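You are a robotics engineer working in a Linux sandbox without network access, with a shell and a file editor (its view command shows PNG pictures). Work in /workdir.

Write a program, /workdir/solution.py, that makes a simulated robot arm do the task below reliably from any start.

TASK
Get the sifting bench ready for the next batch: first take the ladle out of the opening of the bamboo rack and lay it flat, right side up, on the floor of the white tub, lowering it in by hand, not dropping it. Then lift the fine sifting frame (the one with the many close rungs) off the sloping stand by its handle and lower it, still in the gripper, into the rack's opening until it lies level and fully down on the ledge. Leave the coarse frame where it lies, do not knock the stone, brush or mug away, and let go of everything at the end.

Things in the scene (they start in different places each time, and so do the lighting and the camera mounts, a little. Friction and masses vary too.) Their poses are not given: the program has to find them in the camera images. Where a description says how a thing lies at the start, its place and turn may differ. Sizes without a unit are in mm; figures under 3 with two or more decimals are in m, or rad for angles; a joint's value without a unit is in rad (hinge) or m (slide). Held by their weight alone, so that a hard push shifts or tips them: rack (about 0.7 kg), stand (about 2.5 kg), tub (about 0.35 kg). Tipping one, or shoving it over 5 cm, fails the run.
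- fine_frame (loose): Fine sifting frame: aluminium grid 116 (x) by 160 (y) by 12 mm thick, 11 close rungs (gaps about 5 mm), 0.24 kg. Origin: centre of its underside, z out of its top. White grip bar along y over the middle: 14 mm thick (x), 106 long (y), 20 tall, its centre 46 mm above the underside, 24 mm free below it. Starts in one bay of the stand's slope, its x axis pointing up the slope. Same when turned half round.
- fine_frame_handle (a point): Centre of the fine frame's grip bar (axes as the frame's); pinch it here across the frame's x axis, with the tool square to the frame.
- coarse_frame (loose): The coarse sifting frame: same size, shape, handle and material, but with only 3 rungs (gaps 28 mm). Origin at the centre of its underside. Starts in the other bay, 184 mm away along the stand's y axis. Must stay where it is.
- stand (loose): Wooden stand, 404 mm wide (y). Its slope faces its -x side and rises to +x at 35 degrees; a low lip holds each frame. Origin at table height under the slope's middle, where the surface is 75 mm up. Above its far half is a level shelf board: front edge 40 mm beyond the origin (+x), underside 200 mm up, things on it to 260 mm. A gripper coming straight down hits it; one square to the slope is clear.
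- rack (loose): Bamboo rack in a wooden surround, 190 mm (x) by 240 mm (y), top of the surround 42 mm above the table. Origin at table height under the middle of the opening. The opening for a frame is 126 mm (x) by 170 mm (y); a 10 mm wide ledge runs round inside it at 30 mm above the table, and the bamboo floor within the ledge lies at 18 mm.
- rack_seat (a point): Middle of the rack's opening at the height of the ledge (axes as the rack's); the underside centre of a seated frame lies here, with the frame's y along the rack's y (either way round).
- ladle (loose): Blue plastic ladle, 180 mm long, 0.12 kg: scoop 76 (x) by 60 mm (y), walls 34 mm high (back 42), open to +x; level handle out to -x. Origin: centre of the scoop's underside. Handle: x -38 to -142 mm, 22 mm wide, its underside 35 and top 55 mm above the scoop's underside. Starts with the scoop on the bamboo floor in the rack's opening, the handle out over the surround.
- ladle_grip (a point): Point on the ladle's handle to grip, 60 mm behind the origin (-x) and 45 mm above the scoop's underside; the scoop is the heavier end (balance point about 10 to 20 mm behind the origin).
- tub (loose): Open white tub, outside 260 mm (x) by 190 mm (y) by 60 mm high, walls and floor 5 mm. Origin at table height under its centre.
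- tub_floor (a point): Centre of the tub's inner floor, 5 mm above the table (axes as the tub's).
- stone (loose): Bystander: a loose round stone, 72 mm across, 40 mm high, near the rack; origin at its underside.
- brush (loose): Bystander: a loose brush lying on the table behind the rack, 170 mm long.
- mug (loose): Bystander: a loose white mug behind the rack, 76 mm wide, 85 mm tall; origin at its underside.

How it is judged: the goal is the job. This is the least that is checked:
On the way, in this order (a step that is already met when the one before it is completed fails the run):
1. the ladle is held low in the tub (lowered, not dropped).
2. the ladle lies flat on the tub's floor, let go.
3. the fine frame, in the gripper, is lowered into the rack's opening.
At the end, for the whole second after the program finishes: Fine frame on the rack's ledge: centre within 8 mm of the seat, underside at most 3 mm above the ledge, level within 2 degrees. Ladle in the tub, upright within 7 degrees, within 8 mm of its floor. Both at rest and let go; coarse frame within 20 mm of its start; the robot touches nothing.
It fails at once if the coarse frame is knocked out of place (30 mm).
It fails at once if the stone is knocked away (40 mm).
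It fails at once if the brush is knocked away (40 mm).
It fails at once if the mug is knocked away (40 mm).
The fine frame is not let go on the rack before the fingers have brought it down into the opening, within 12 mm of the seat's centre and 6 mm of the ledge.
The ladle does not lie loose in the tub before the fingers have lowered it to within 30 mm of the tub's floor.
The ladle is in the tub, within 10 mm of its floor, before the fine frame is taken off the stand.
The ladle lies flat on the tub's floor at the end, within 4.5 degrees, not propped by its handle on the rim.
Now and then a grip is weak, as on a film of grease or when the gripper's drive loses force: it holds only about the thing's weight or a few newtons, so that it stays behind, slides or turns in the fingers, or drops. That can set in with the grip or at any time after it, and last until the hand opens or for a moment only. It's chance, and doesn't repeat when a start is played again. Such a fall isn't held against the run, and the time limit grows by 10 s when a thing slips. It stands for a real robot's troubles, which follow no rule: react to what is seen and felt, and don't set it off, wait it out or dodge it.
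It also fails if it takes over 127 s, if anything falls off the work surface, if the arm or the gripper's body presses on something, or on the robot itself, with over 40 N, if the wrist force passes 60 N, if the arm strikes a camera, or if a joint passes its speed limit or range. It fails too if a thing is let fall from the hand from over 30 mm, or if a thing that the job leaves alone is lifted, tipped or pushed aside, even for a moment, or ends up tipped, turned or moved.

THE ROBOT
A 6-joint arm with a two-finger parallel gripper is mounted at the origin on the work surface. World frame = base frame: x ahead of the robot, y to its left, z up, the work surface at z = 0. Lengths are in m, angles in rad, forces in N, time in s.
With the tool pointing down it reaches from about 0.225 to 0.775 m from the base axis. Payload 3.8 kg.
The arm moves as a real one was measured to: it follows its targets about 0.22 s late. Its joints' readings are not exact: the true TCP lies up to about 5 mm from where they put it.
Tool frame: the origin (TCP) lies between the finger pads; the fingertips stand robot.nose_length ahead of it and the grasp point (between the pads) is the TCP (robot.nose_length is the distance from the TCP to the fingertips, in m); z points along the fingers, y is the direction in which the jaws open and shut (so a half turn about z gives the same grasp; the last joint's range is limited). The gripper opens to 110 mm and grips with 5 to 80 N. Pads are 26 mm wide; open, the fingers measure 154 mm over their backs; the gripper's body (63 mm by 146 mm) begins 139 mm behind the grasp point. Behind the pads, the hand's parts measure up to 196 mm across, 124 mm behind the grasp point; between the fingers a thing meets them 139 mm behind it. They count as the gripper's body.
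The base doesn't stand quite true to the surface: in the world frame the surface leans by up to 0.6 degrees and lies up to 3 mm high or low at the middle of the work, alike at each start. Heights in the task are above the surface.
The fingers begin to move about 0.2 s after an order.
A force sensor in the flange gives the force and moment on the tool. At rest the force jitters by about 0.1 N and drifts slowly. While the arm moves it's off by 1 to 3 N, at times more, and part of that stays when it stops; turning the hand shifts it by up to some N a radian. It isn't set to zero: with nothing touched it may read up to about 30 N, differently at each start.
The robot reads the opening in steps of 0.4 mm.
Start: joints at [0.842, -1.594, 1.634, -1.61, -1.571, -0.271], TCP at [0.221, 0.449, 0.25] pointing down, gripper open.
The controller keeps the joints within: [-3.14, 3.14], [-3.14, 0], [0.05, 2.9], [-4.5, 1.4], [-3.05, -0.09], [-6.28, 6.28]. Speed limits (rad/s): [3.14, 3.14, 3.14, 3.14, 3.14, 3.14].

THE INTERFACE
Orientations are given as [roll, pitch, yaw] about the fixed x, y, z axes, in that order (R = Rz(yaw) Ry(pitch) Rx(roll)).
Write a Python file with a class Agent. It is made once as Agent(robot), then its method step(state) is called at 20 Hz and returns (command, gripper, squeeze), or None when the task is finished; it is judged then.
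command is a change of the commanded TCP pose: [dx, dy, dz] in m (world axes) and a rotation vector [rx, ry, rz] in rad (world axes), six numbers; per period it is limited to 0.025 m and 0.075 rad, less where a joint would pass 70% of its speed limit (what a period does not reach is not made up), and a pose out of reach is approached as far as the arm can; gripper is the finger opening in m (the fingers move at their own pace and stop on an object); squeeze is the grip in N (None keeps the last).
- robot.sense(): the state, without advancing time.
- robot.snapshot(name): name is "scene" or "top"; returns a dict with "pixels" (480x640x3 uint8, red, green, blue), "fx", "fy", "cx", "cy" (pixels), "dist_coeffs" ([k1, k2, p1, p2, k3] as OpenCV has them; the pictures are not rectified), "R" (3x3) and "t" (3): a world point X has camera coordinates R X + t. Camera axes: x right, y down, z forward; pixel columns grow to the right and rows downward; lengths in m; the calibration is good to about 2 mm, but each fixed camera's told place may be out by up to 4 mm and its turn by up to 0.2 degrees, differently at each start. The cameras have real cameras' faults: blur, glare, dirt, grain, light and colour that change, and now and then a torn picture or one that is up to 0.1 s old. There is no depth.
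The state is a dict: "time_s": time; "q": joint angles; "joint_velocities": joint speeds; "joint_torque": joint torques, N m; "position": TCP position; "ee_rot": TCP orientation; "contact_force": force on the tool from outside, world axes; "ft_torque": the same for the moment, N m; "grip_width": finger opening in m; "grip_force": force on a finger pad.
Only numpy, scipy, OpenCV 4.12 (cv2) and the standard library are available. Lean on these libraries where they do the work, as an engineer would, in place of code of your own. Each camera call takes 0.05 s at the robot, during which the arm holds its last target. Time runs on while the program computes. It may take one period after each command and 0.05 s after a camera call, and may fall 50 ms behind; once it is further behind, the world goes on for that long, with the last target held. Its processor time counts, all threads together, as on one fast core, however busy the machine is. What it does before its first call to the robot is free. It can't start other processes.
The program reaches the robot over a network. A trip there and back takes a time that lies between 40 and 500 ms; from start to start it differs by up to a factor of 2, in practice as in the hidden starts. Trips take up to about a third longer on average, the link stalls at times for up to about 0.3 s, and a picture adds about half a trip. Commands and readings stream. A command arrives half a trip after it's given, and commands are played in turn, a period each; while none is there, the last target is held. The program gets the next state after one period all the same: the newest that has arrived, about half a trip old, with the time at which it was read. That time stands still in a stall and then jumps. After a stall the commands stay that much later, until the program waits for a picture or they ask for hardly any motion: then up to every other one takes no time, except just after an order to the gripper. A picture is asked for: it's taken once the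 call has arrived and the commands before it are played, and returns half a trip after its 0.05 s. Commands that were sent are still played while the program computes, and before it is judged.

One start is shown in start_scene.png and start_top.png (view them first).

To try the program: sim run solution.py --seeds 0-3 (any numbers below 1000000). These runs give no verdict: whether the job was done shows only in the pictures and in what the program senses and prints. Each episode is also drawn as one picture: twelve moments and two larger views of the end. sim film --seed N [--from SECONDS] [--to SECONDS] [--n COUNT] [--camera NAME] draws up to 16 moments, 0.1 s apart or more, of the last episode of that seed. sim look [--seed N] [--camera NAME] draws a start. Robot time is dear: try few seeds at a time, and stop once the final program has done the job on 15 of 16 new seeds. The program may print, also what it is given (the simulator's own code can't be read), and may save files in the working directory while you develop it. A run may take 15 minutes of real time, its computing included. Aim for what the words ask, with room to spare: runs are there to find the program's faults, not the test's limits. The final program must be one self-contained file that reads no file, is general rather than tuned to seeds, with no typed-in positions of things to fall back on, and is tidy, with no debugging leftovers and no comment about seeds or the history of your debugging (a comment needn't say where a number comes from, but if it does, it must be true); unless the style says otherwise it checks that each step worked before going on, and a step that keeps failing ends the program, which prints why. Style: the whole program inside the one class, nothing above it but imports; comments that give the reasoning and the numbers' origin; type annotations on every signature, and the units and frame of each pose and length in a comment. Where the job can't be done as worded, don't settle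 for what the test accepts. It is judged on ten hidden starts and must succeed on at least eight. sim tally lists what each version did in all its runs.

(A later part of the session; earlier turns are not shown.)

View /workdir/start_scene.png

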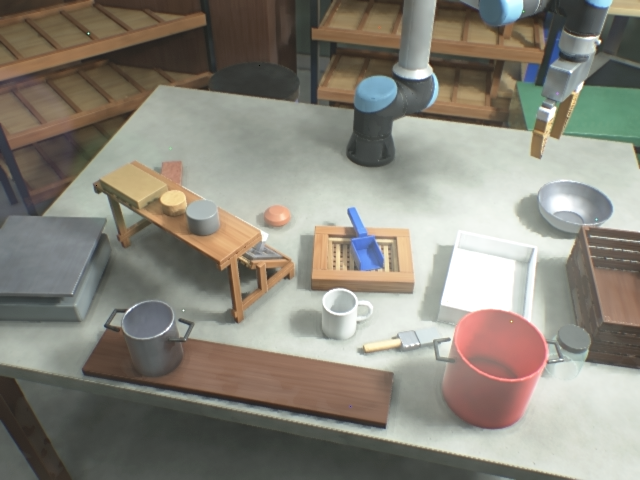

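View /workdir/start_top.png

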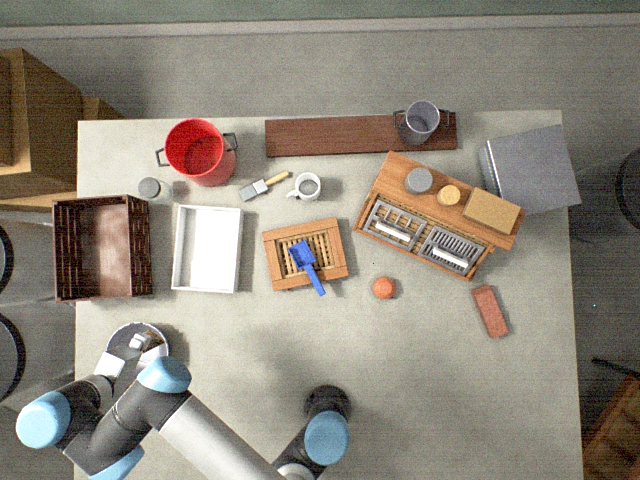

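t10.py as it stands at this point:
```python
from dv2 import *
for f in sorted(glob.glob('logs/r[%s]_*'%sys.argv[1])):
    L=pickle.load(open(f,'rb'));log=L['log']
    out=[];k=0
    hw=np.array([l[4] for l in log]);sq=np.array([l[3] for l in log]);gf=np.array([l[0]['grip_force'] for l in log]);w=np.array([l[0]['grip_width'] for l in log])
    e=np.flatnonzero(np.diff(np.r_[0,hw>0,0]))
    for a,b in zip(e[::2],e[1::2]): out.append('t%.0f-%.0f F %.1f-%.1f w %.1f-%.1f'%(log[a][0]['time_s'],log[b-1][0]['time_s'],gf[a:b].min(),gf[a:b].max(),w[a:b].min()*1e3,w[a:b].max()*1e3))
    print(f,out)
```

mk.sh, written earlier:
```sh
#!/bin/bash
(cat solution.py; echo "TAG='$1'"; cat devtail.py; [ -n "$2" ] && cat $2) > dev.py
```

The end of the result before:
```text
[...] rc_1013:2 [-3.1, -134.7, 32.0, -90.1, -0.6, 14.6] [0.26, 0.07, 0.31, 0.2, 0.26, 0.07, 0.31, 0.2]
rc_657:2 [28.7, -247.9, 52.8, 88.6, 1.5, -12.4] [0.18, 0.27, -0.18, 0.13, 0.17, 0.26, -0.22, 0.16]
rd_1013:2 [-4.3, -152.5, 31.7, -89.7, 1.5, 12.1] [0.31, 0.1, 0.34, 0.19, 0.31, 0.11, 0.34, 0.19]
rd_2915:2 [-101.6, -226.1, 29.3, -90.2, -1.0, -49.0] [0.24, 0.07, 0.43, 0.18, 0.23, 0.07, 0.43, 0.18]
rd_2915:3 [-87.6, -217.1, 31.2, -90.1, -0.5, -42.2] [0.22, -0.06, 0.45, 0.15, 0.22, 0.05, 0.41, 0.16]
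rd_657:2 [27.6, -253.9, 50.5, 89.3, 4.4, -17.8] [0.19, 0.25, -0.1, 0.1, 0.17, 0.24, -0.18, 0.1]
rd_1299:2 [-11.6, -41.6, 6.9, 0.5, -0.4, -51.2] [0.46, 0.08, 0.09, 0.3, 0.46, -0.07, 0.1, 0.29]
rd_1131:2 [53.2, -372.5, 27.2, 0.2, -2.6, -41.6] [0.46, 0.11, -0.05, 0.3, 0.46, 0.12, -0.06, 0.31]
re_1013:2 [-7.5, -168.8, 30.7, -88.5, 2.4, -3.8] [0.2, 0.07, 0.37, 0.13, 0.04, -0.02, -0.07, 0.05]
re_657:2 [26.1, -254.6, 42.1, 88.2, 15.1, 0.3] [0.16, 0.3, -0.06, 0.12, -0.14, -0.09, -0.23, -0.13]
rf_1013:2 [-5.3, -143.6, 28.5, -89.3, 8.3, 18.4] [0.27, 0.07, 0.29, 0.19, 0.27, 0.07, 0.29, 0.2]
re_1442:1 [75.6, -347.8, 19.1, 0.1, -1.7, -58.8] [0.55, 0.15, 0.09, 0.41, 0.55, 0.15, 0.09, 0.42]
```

```bash
cd /workdir; ./mk.sh h; sim run dev.py --seeds 1005 | grep -v align; python3 t10.py h; md5sum solution.py; sim run solution.py --seeds 2000-2007
```

```text
seed 1005: ran (56.63 s, 3.62 s of it while the program computed)
  peaks (forces smoothed over 0.04 s; joint_speed as a share of its limit): {'wrist_N': 19.93, 'joint_speed': 0.42}
  printed:
    Done: the ladle lies in the tub and the fine frame on the ledge.
    rh_529
    12.8 held ladle [1.1, 0.6, 0.7, 0.0, 0.3, -0.0] 0.42
    16.5 held ladle [-4.0, 2.9, -2.6, 0.0, -2.4, 0.0] 0.33
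    21.9 felt: stop above lowest 3.3 dF 9.4
    27.5 ladle in tub frame [59.7, -0.7, 5.2, 0.2, -2.6, 0.3] 0.4 tub [441.1, 381.0]
    41.7 held frame False [-1.7, 1.0, 51.9, 0.0, 0.0, 0.0] 0.4 rack [443.0, 57.3]
    47.5 felt: stop above lowest 1.0 dF 19.8
    49.8 held frame True [1.2, -0.1, 29.1, -0.2, -0.3, 0.0] 0.43 rack [441.8, 57.2]
    54.9 frame in rack frame [1.8, 0.7, 31.2, 0.2, -0.6, 0.8] 0.5
seed 1005 drawn, picture: /workdir/pics/film_52_1005.png
1 run
logs/rh_529.pkl ['t11-22 F 7.0-20.0 w 20.4-21.2', 't34-48 F 8.0-20.0 w 12.1-13.2']
aafa0df0c2217f272b02fbaf2a566e06  solution.py
seed 2000: ran (61.35 s, 3.75 s of it while the program computed)
  peaks (forces smoothed over 0.04 s; joint_speed as a share of its limit): {'wrist_N': 19.71, 'joint_speed': 0.43}
  printed:
    Done: the ladle lies in the tub and the fine frame on the ledge.
seed 2001: ran (60.87 s, 3.76 s of it while the program computed)
  peaks (forces smoothed over 0.04 s; joint_speed as a share of its limit): {'wrist_N': 18.0, 'joint_speed': 0.46}
  printed:
    Done: the ladle lies in the tub and the fine frame on the ledge.
seed 2002: ran (59.25 s, 3.52 s of it while the program computed)
  peaks (forces smoothed over 0.04 s; joint_speed as a share of its limit): {'wrist_N': 18.33, 'joint_speed': 0.43}
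  printed:
    Done: the ladle lies in the tub and the fine frame on the ledge.
seed 2003: ran (61.34 s, 3.63 s of it while the program computed)
  peaks (forces smoothed over 0.04 s; joint_speed as a share of its limit): {'wrist_N': 19.13, 'joint_speed': 0.47}
  printed:
    Done: the ladle lies in the tub and the fine frame on the ledge.
seed 2004: ran (52.58 s, 3.57 s of it while the program computed)
  peaks (forces smoothed over 0.04 s; joint_speed as a share of its limit): {'wrist_N': 16.76, 'joint_speed': 0.48}
  printed:
    Done: the ladle lies in the tub and the fine frame on the ledge.
seed 2005: ran (57.06 s, 3.61 s of it while the program computed)
  peaks (forces smoothed over 0.04 s; joint_speed as a share of its limit): {'wrist_N': 18.11, 'joint_speed': 0.44}
  printed:
    Done: the ladle lies in the tub and the fine frame on the ledge.
seed 2006: ran (54.98 s, 3.53 s of it while the program computed)
  peaks (forces smoothed over 0.04 s; joint_speed as a share of its limit): {'wrist_N': 18.18, 'joint_speed': 0.47}
  printed:
    Done: the ladle lies in the tub and the fine frame on the ledge.
seed 2007: ran (65.13 s, 3.55 s of it while the program computed)
  peaks (forces smoothed over 0.04 s; joint_speed as a share of its limit): {'wrist_N': 17.29, 'joint_speed': 0.45}
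  printed:
    Done: the ladle lies in the tub and the fine frame on the ledge.
seed 2000 drawn, picture: /workdir/pics/film_60_2000.png
seed 2001 drawn, picture: /workdir/pics/film_60_2001.png
seed 2002 drawn, picture: /workdir/pics/film_60_2002.png
seed 2003 drawn, picture: /workdir/pics/film_60_2003.png
seed 2004 drawn, picture: /workdir/pics/film_60_2004.png
seed 2005 drawn, picture: /workdir/pics/film_60_2005.png
seed 2006 drawn, picture: /workdir/pics/film_60_2006.png
seed 2007 drawn, picture: /workdir/pics/film_60_2007.png
8 run
```

```bash
cd /workdir; sim run solution.py --seeds 2008-2015 | grep -v drawn; sim tally | tail -4; python3 - <<'E'
import cv2,glob,numpy as np
T=[];S=[]
for s in range(2000,2016):
    im=cv2.imread(glob.glob(f'pics/film_*_{s}.png')[0])
    t=cv2.resize(im[800:1000,130:490],None,fx=1.35,fy=1.35,interpolation=cv2.INTER_CUBIC);c=cv2.resize(im[840:1010,830:1110],None,fx=486/280,fy=486/280,interpolation=cv2.INTER_CUBIC)
    for x in (t,c): cv2.putText(x,str(s),(4,18),0,.6,(0,255,255),2)
    T.append(t);S.append(c)
for n,X in (('a',T),('b',S)): cv2.imwrite(n+'.png',np.vstack([np.hstack(X[i:i+4]) for i in range(0,16,4)]))
E
```

View /workdir/a.png

View /workdir/b.png

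```text
seed 2008: ran (52.39 s, 3.59 s of it while the program computed)
  peaks (forces smoothed over 0.04 s; joint_speed as a share of its limit): {'wrist_N': 20.05, 'joint_speed': 0.46}
  printed:
    Done: the ladle lies in the tub and the fine frame on the ledge.
seed 2009: ran (55.42 s, 3.53 s of it while the program computed)
  peaks (forces smoothed over 0.04 s; joint_speed as a share of its limit): {'wrist_N': 18.29, 'joint_speed': 0.44}
  printed:
    Done: the ladle lies in the tub and the fine frame on the ledge.
seed 2010: ran (61.32 s, 3.52 s of it while the program computed)
  peaks (forces smoothed over 0.04 s; joint_speed as a share of its limit): {'wrist_N': 17.42, 'joint_speed': 0.38}
  printed:
    Done: the ladle lies in the tub and the fine frame on the ledge.
seed 2011: ran (59.08 s, 3.6 s of it while the program computed)
  peaks (forces smoothed over 0.04 s; joint_speed as a share of its limit): {'wrist_N': 16.66, 'joint_speed': 0.49}
  printed:
    Done: the ladle lies in the tub and the fine frame on the ledge.
seed 2012: ran (60.48 s, 3.69 s of it while the program computed)
  peaks (forces smoothed over 0.04 s; joint_speed as a share of its limit): {'wrist_N': 17.72, 'joint_speed': 0.48}
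  printed:
    Done: the ladle lies in the tub and the fine frame on the ledge.
seed 2013: ran (60.08 s, 3.53 s of it while the program computed)
  peaks (forces smoothed over 0.04 s; joint_speed as a share of its limit): {'wrist_N': 18.89, 'joint_speed': 0.38}
  printed:
    Done: the ladle lies in the tub and the fine frame on the ledge.
seed 2014: ran (61.17 s, 3.6 s of it while the program computed)
  peaks (forces smoothed over 0.04 s; joint_speed as a share of its limit): {'wrist_N': 19.49, 'joint_speed': 0.41}
  printed:
    Done: the ladle lies in the tub and the fine frame on the ledge.
seed 2015: ran (61.88 s, 3.57 s of it while the program computed)
  peaks (forces smoothed over 0.04 s; joint_speed as a share of its limit): {'wrist_N': 18.55, 'joint_speed': 0.48}
  printed:
    Done: the ladle lies in the tub and the fine frame on the ledge.
8 run
version 9, solution.py: 8 runs, on seeds 1000-1007; peak wrist force 20 N, highest fall 0 mm, largest shift of a thing to be left alone 0 mm
version 10, dev.py: 1 runs, on seeds 1001; peak wrist force 19 N, highest fall 0 mm, largest shift of a thing to be left alone 0 mm
version 11, dev.py: 1 runs, on seeds 1005; peak wrist force 20 N, highest fall 0 mm, largest shift of a thing to be left alone 0 mm
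version 12, solution.py as it stands: 16 runs, on seeds 2000-2015; peak wrist force 20 N, highest fall 0 mm, largest shift of a thing to be left alone 0 mm
```

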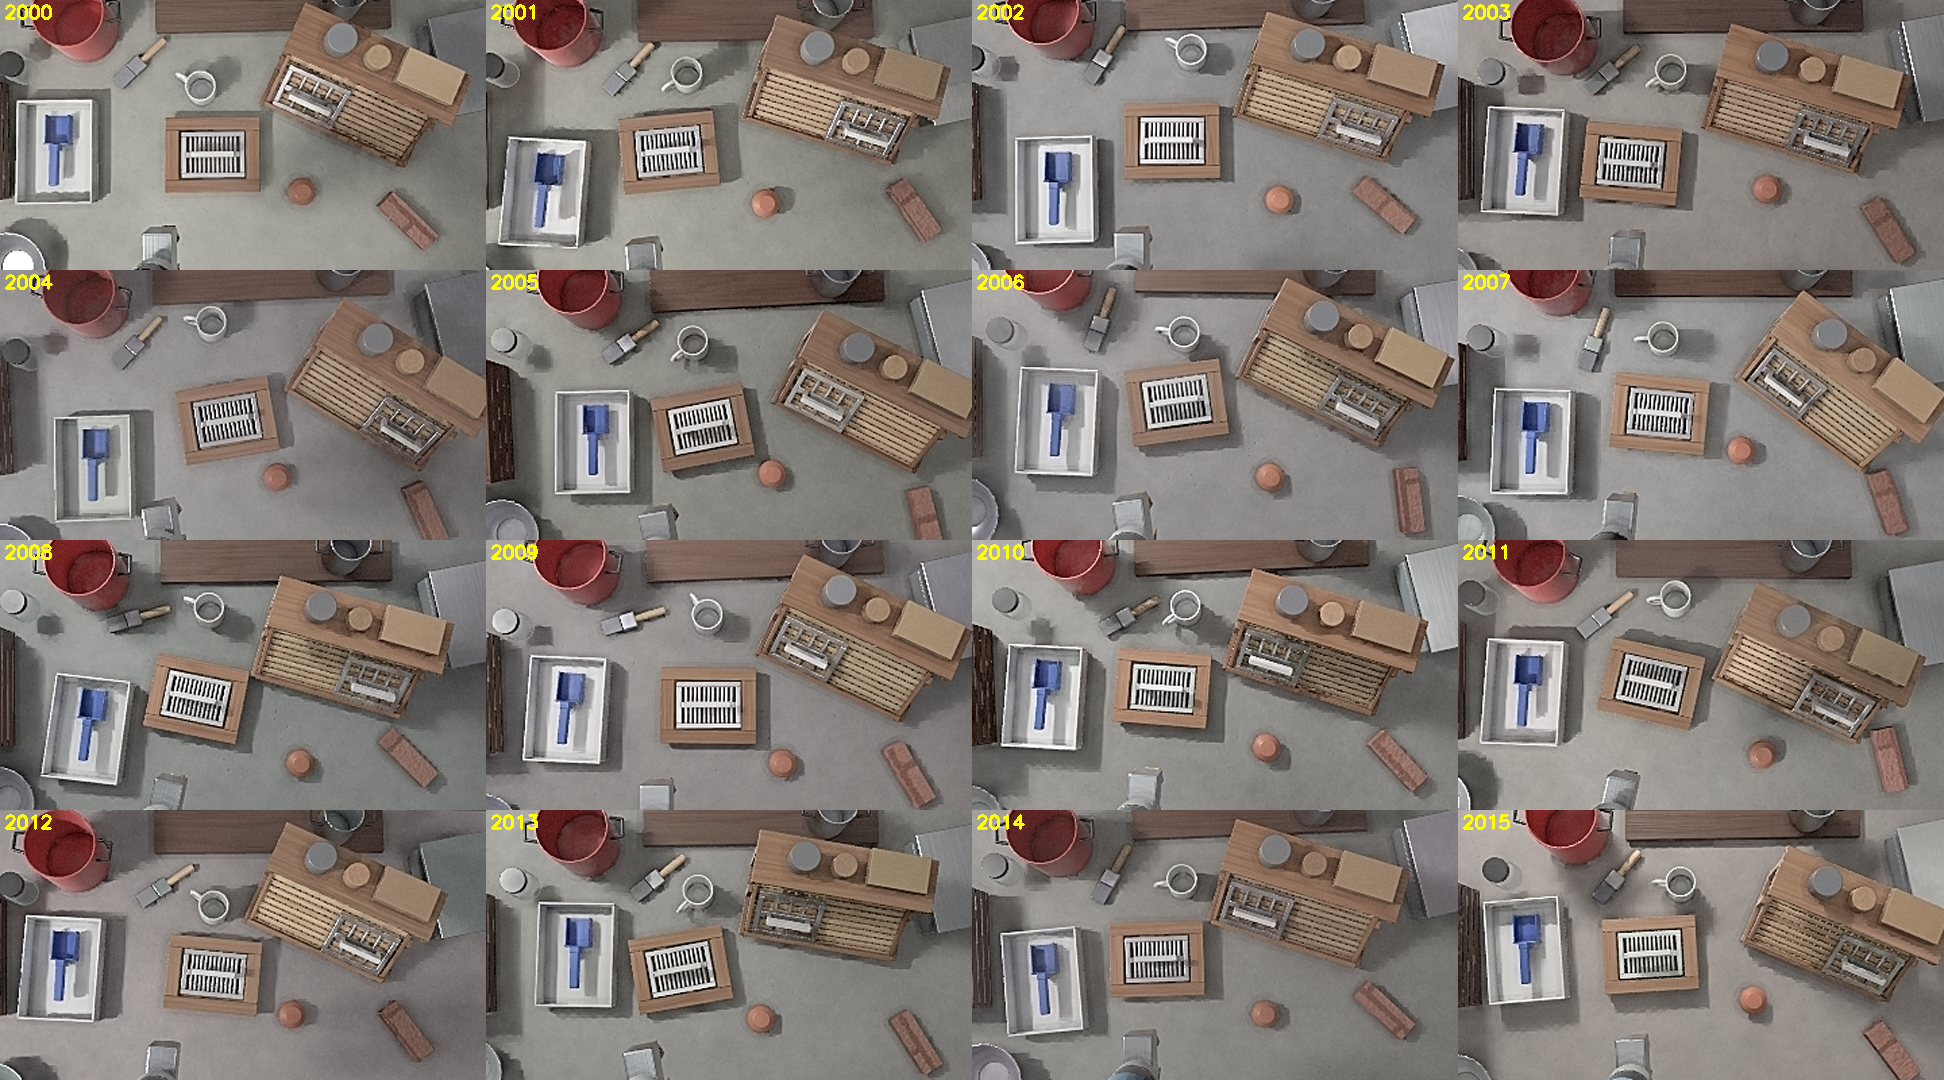

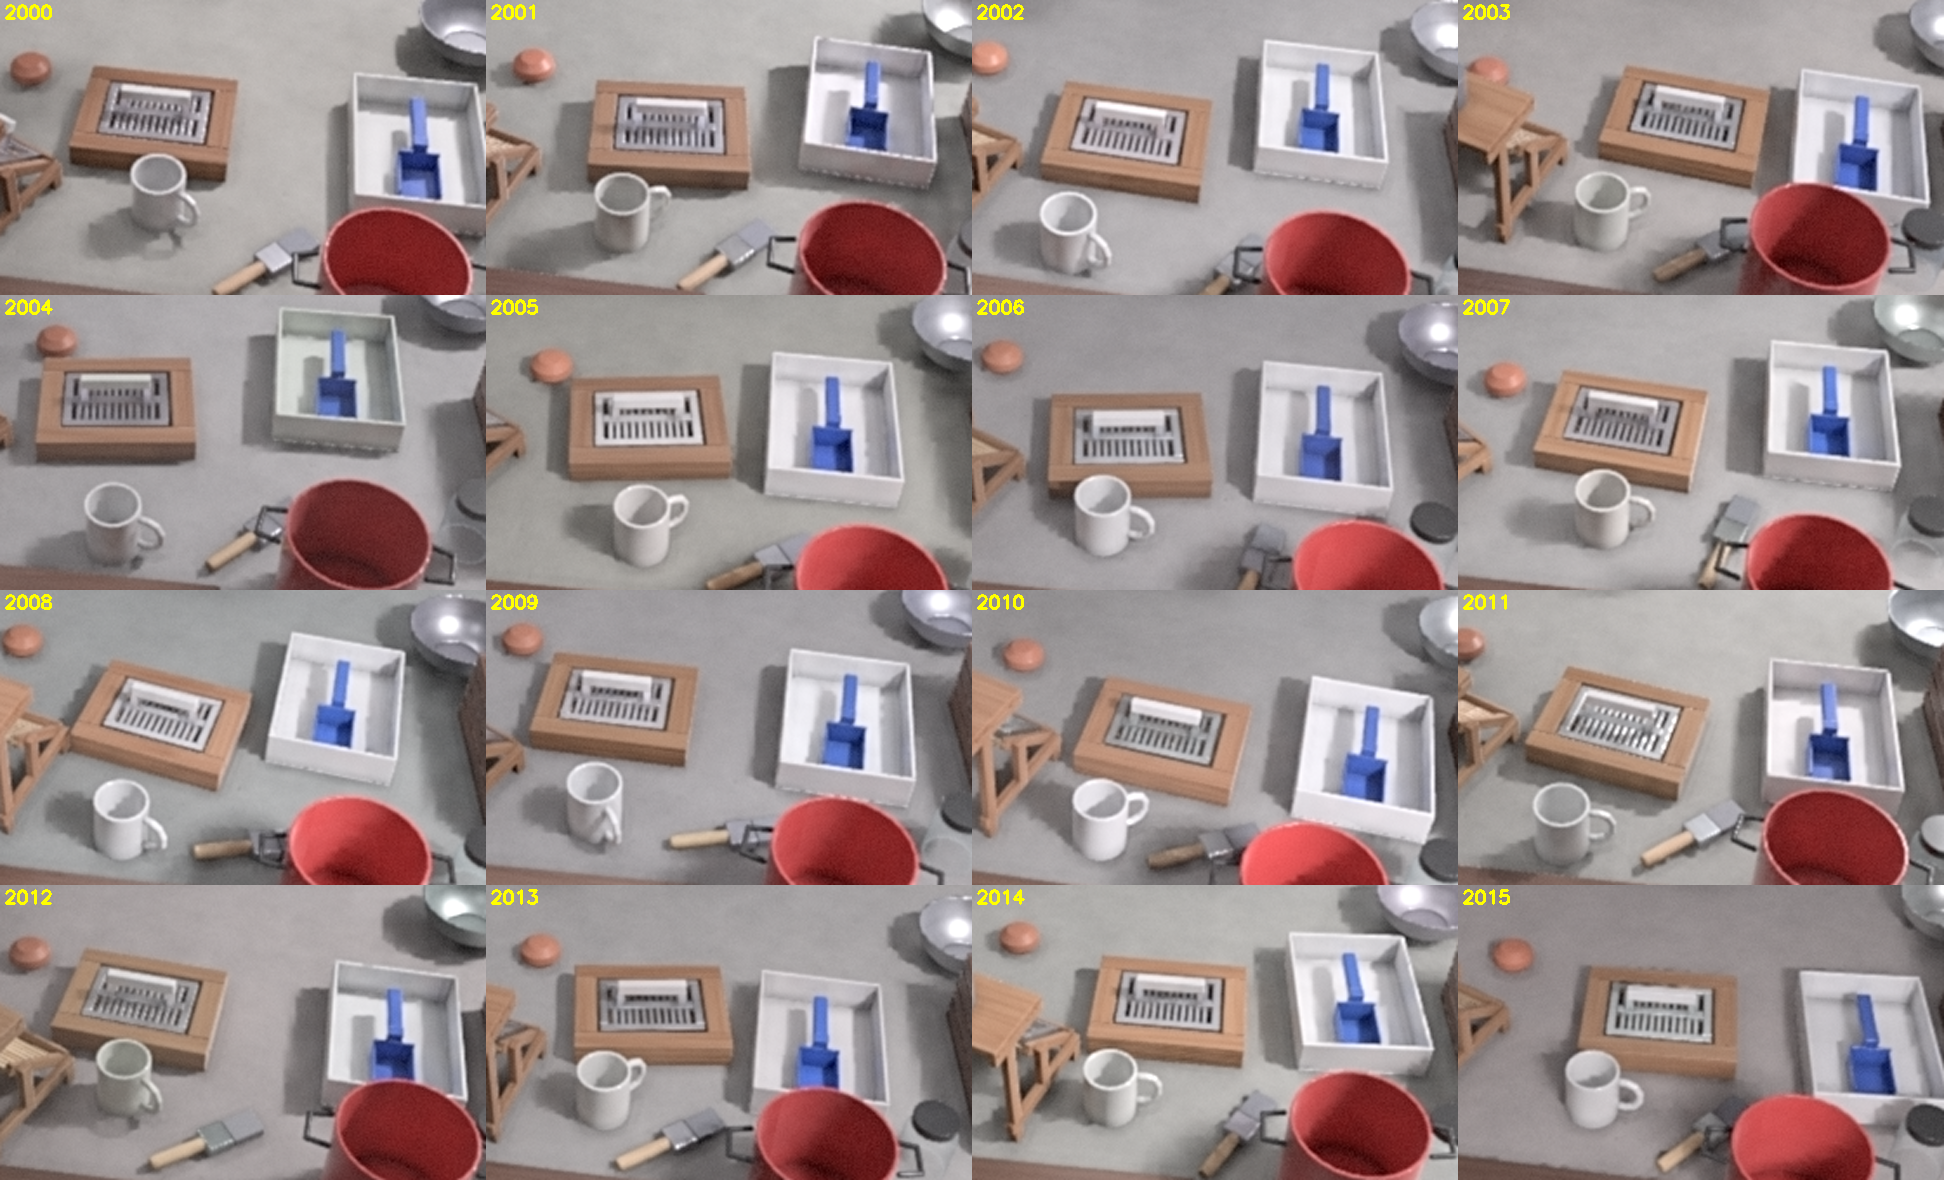

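```bash
cd /workdir; python3 - <<'E'
import ast
t=ast.parse(open('solution.py').read())
print([type(n).__name__ for n in t.body])
print('unannotated',[f.name for f in ast.walk(t) if isinstance(f,ast.FunctionDef) and (f.returns is None or any(a.annotation is None and a.arg not in('self','cls') for a in f.args.args))],'lambdas',sum(isinstance(n,ast.Lambda) for n in ast.walk(t)))
E
grep -n -i -E "dbg|seed|pickle|open\(|todo" solution.py; md5sum solution.py; sim tally
```

```text
['Import', 'Import', 'ImportFrom', 'Import', 'Import', 'ImportFrom', 'ImportFrom', 'ClassDef']
unannotated [] lambdas 0
aafa0df0c2217f272b02fbaf2a566e06  solution.py
version 1, grab.py: 4 runs, on seeds 0-3; peak wrist force 0 N, highest fall 0 mm, largest shift of a thing to be left alone 0 mm
version 2, explore.py: 3 runs, on seeds 0-2; peak wrist force 30 N, highest fall 0 mm, largest shift of a thing to be left alone 0 mm
version 3, dev.py: 4 runs, on seeds 2-5; peak wrist force 18 N, highest fall 1 mm, largest shift of a thing to be left alone 0 mm
version 4, dev.py: 8 runs, on seeds 2-9; peak wrist force 20 N, highest fall 0 mm, largest shift of a thing to be left alone 0 mm
version 5, dev.py: 8 runs, on seeds 2-9; peak wrist force 23 N, highest fall 79 mm, largest shift of a thing to be left alone 2 mm
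version 6, dev.py: 8 runs, on seeds 2-9; peak wrist force 20 N, highest fall 89 mm, largest shift of a thing to be left alone 2 mm
version 7, dev.py: 6 runs, on seeds 2-6,8; peak wrist force 19 N, highest fall 78 mm, largest shift of a thing to be left alone 0 mm
version 8, dev.py: 1 runs, on seeds 4; peak wrist force 18 N, highest fall 60 mm, largest shift of a thing to be left alone 0 mm
version 9, solution.py: 8 runs, on seeds 1000-1007; peak wrist force 20 N, highest fall 0 mm, largest shift of a thing to be left alone 0 mm
version 10, dev.py: 1 runs, on seeds 1001; peak wrist force 19 N, highest fall 0 mm, largest shift of a thing to be left alone 0 mm
version 11, dev.py: 1 runs, on seeds 1005; peak wrist force 20 N, highest fall 0 mm, largest shift of a thing to be left alone 0 mm
version 12, solution.py as it stands: 16 runs, on seeds 2000-2015; peak wrist force 20 N, highest fall 0 mm, largest shift of a thing to be left alone 0 mm
```

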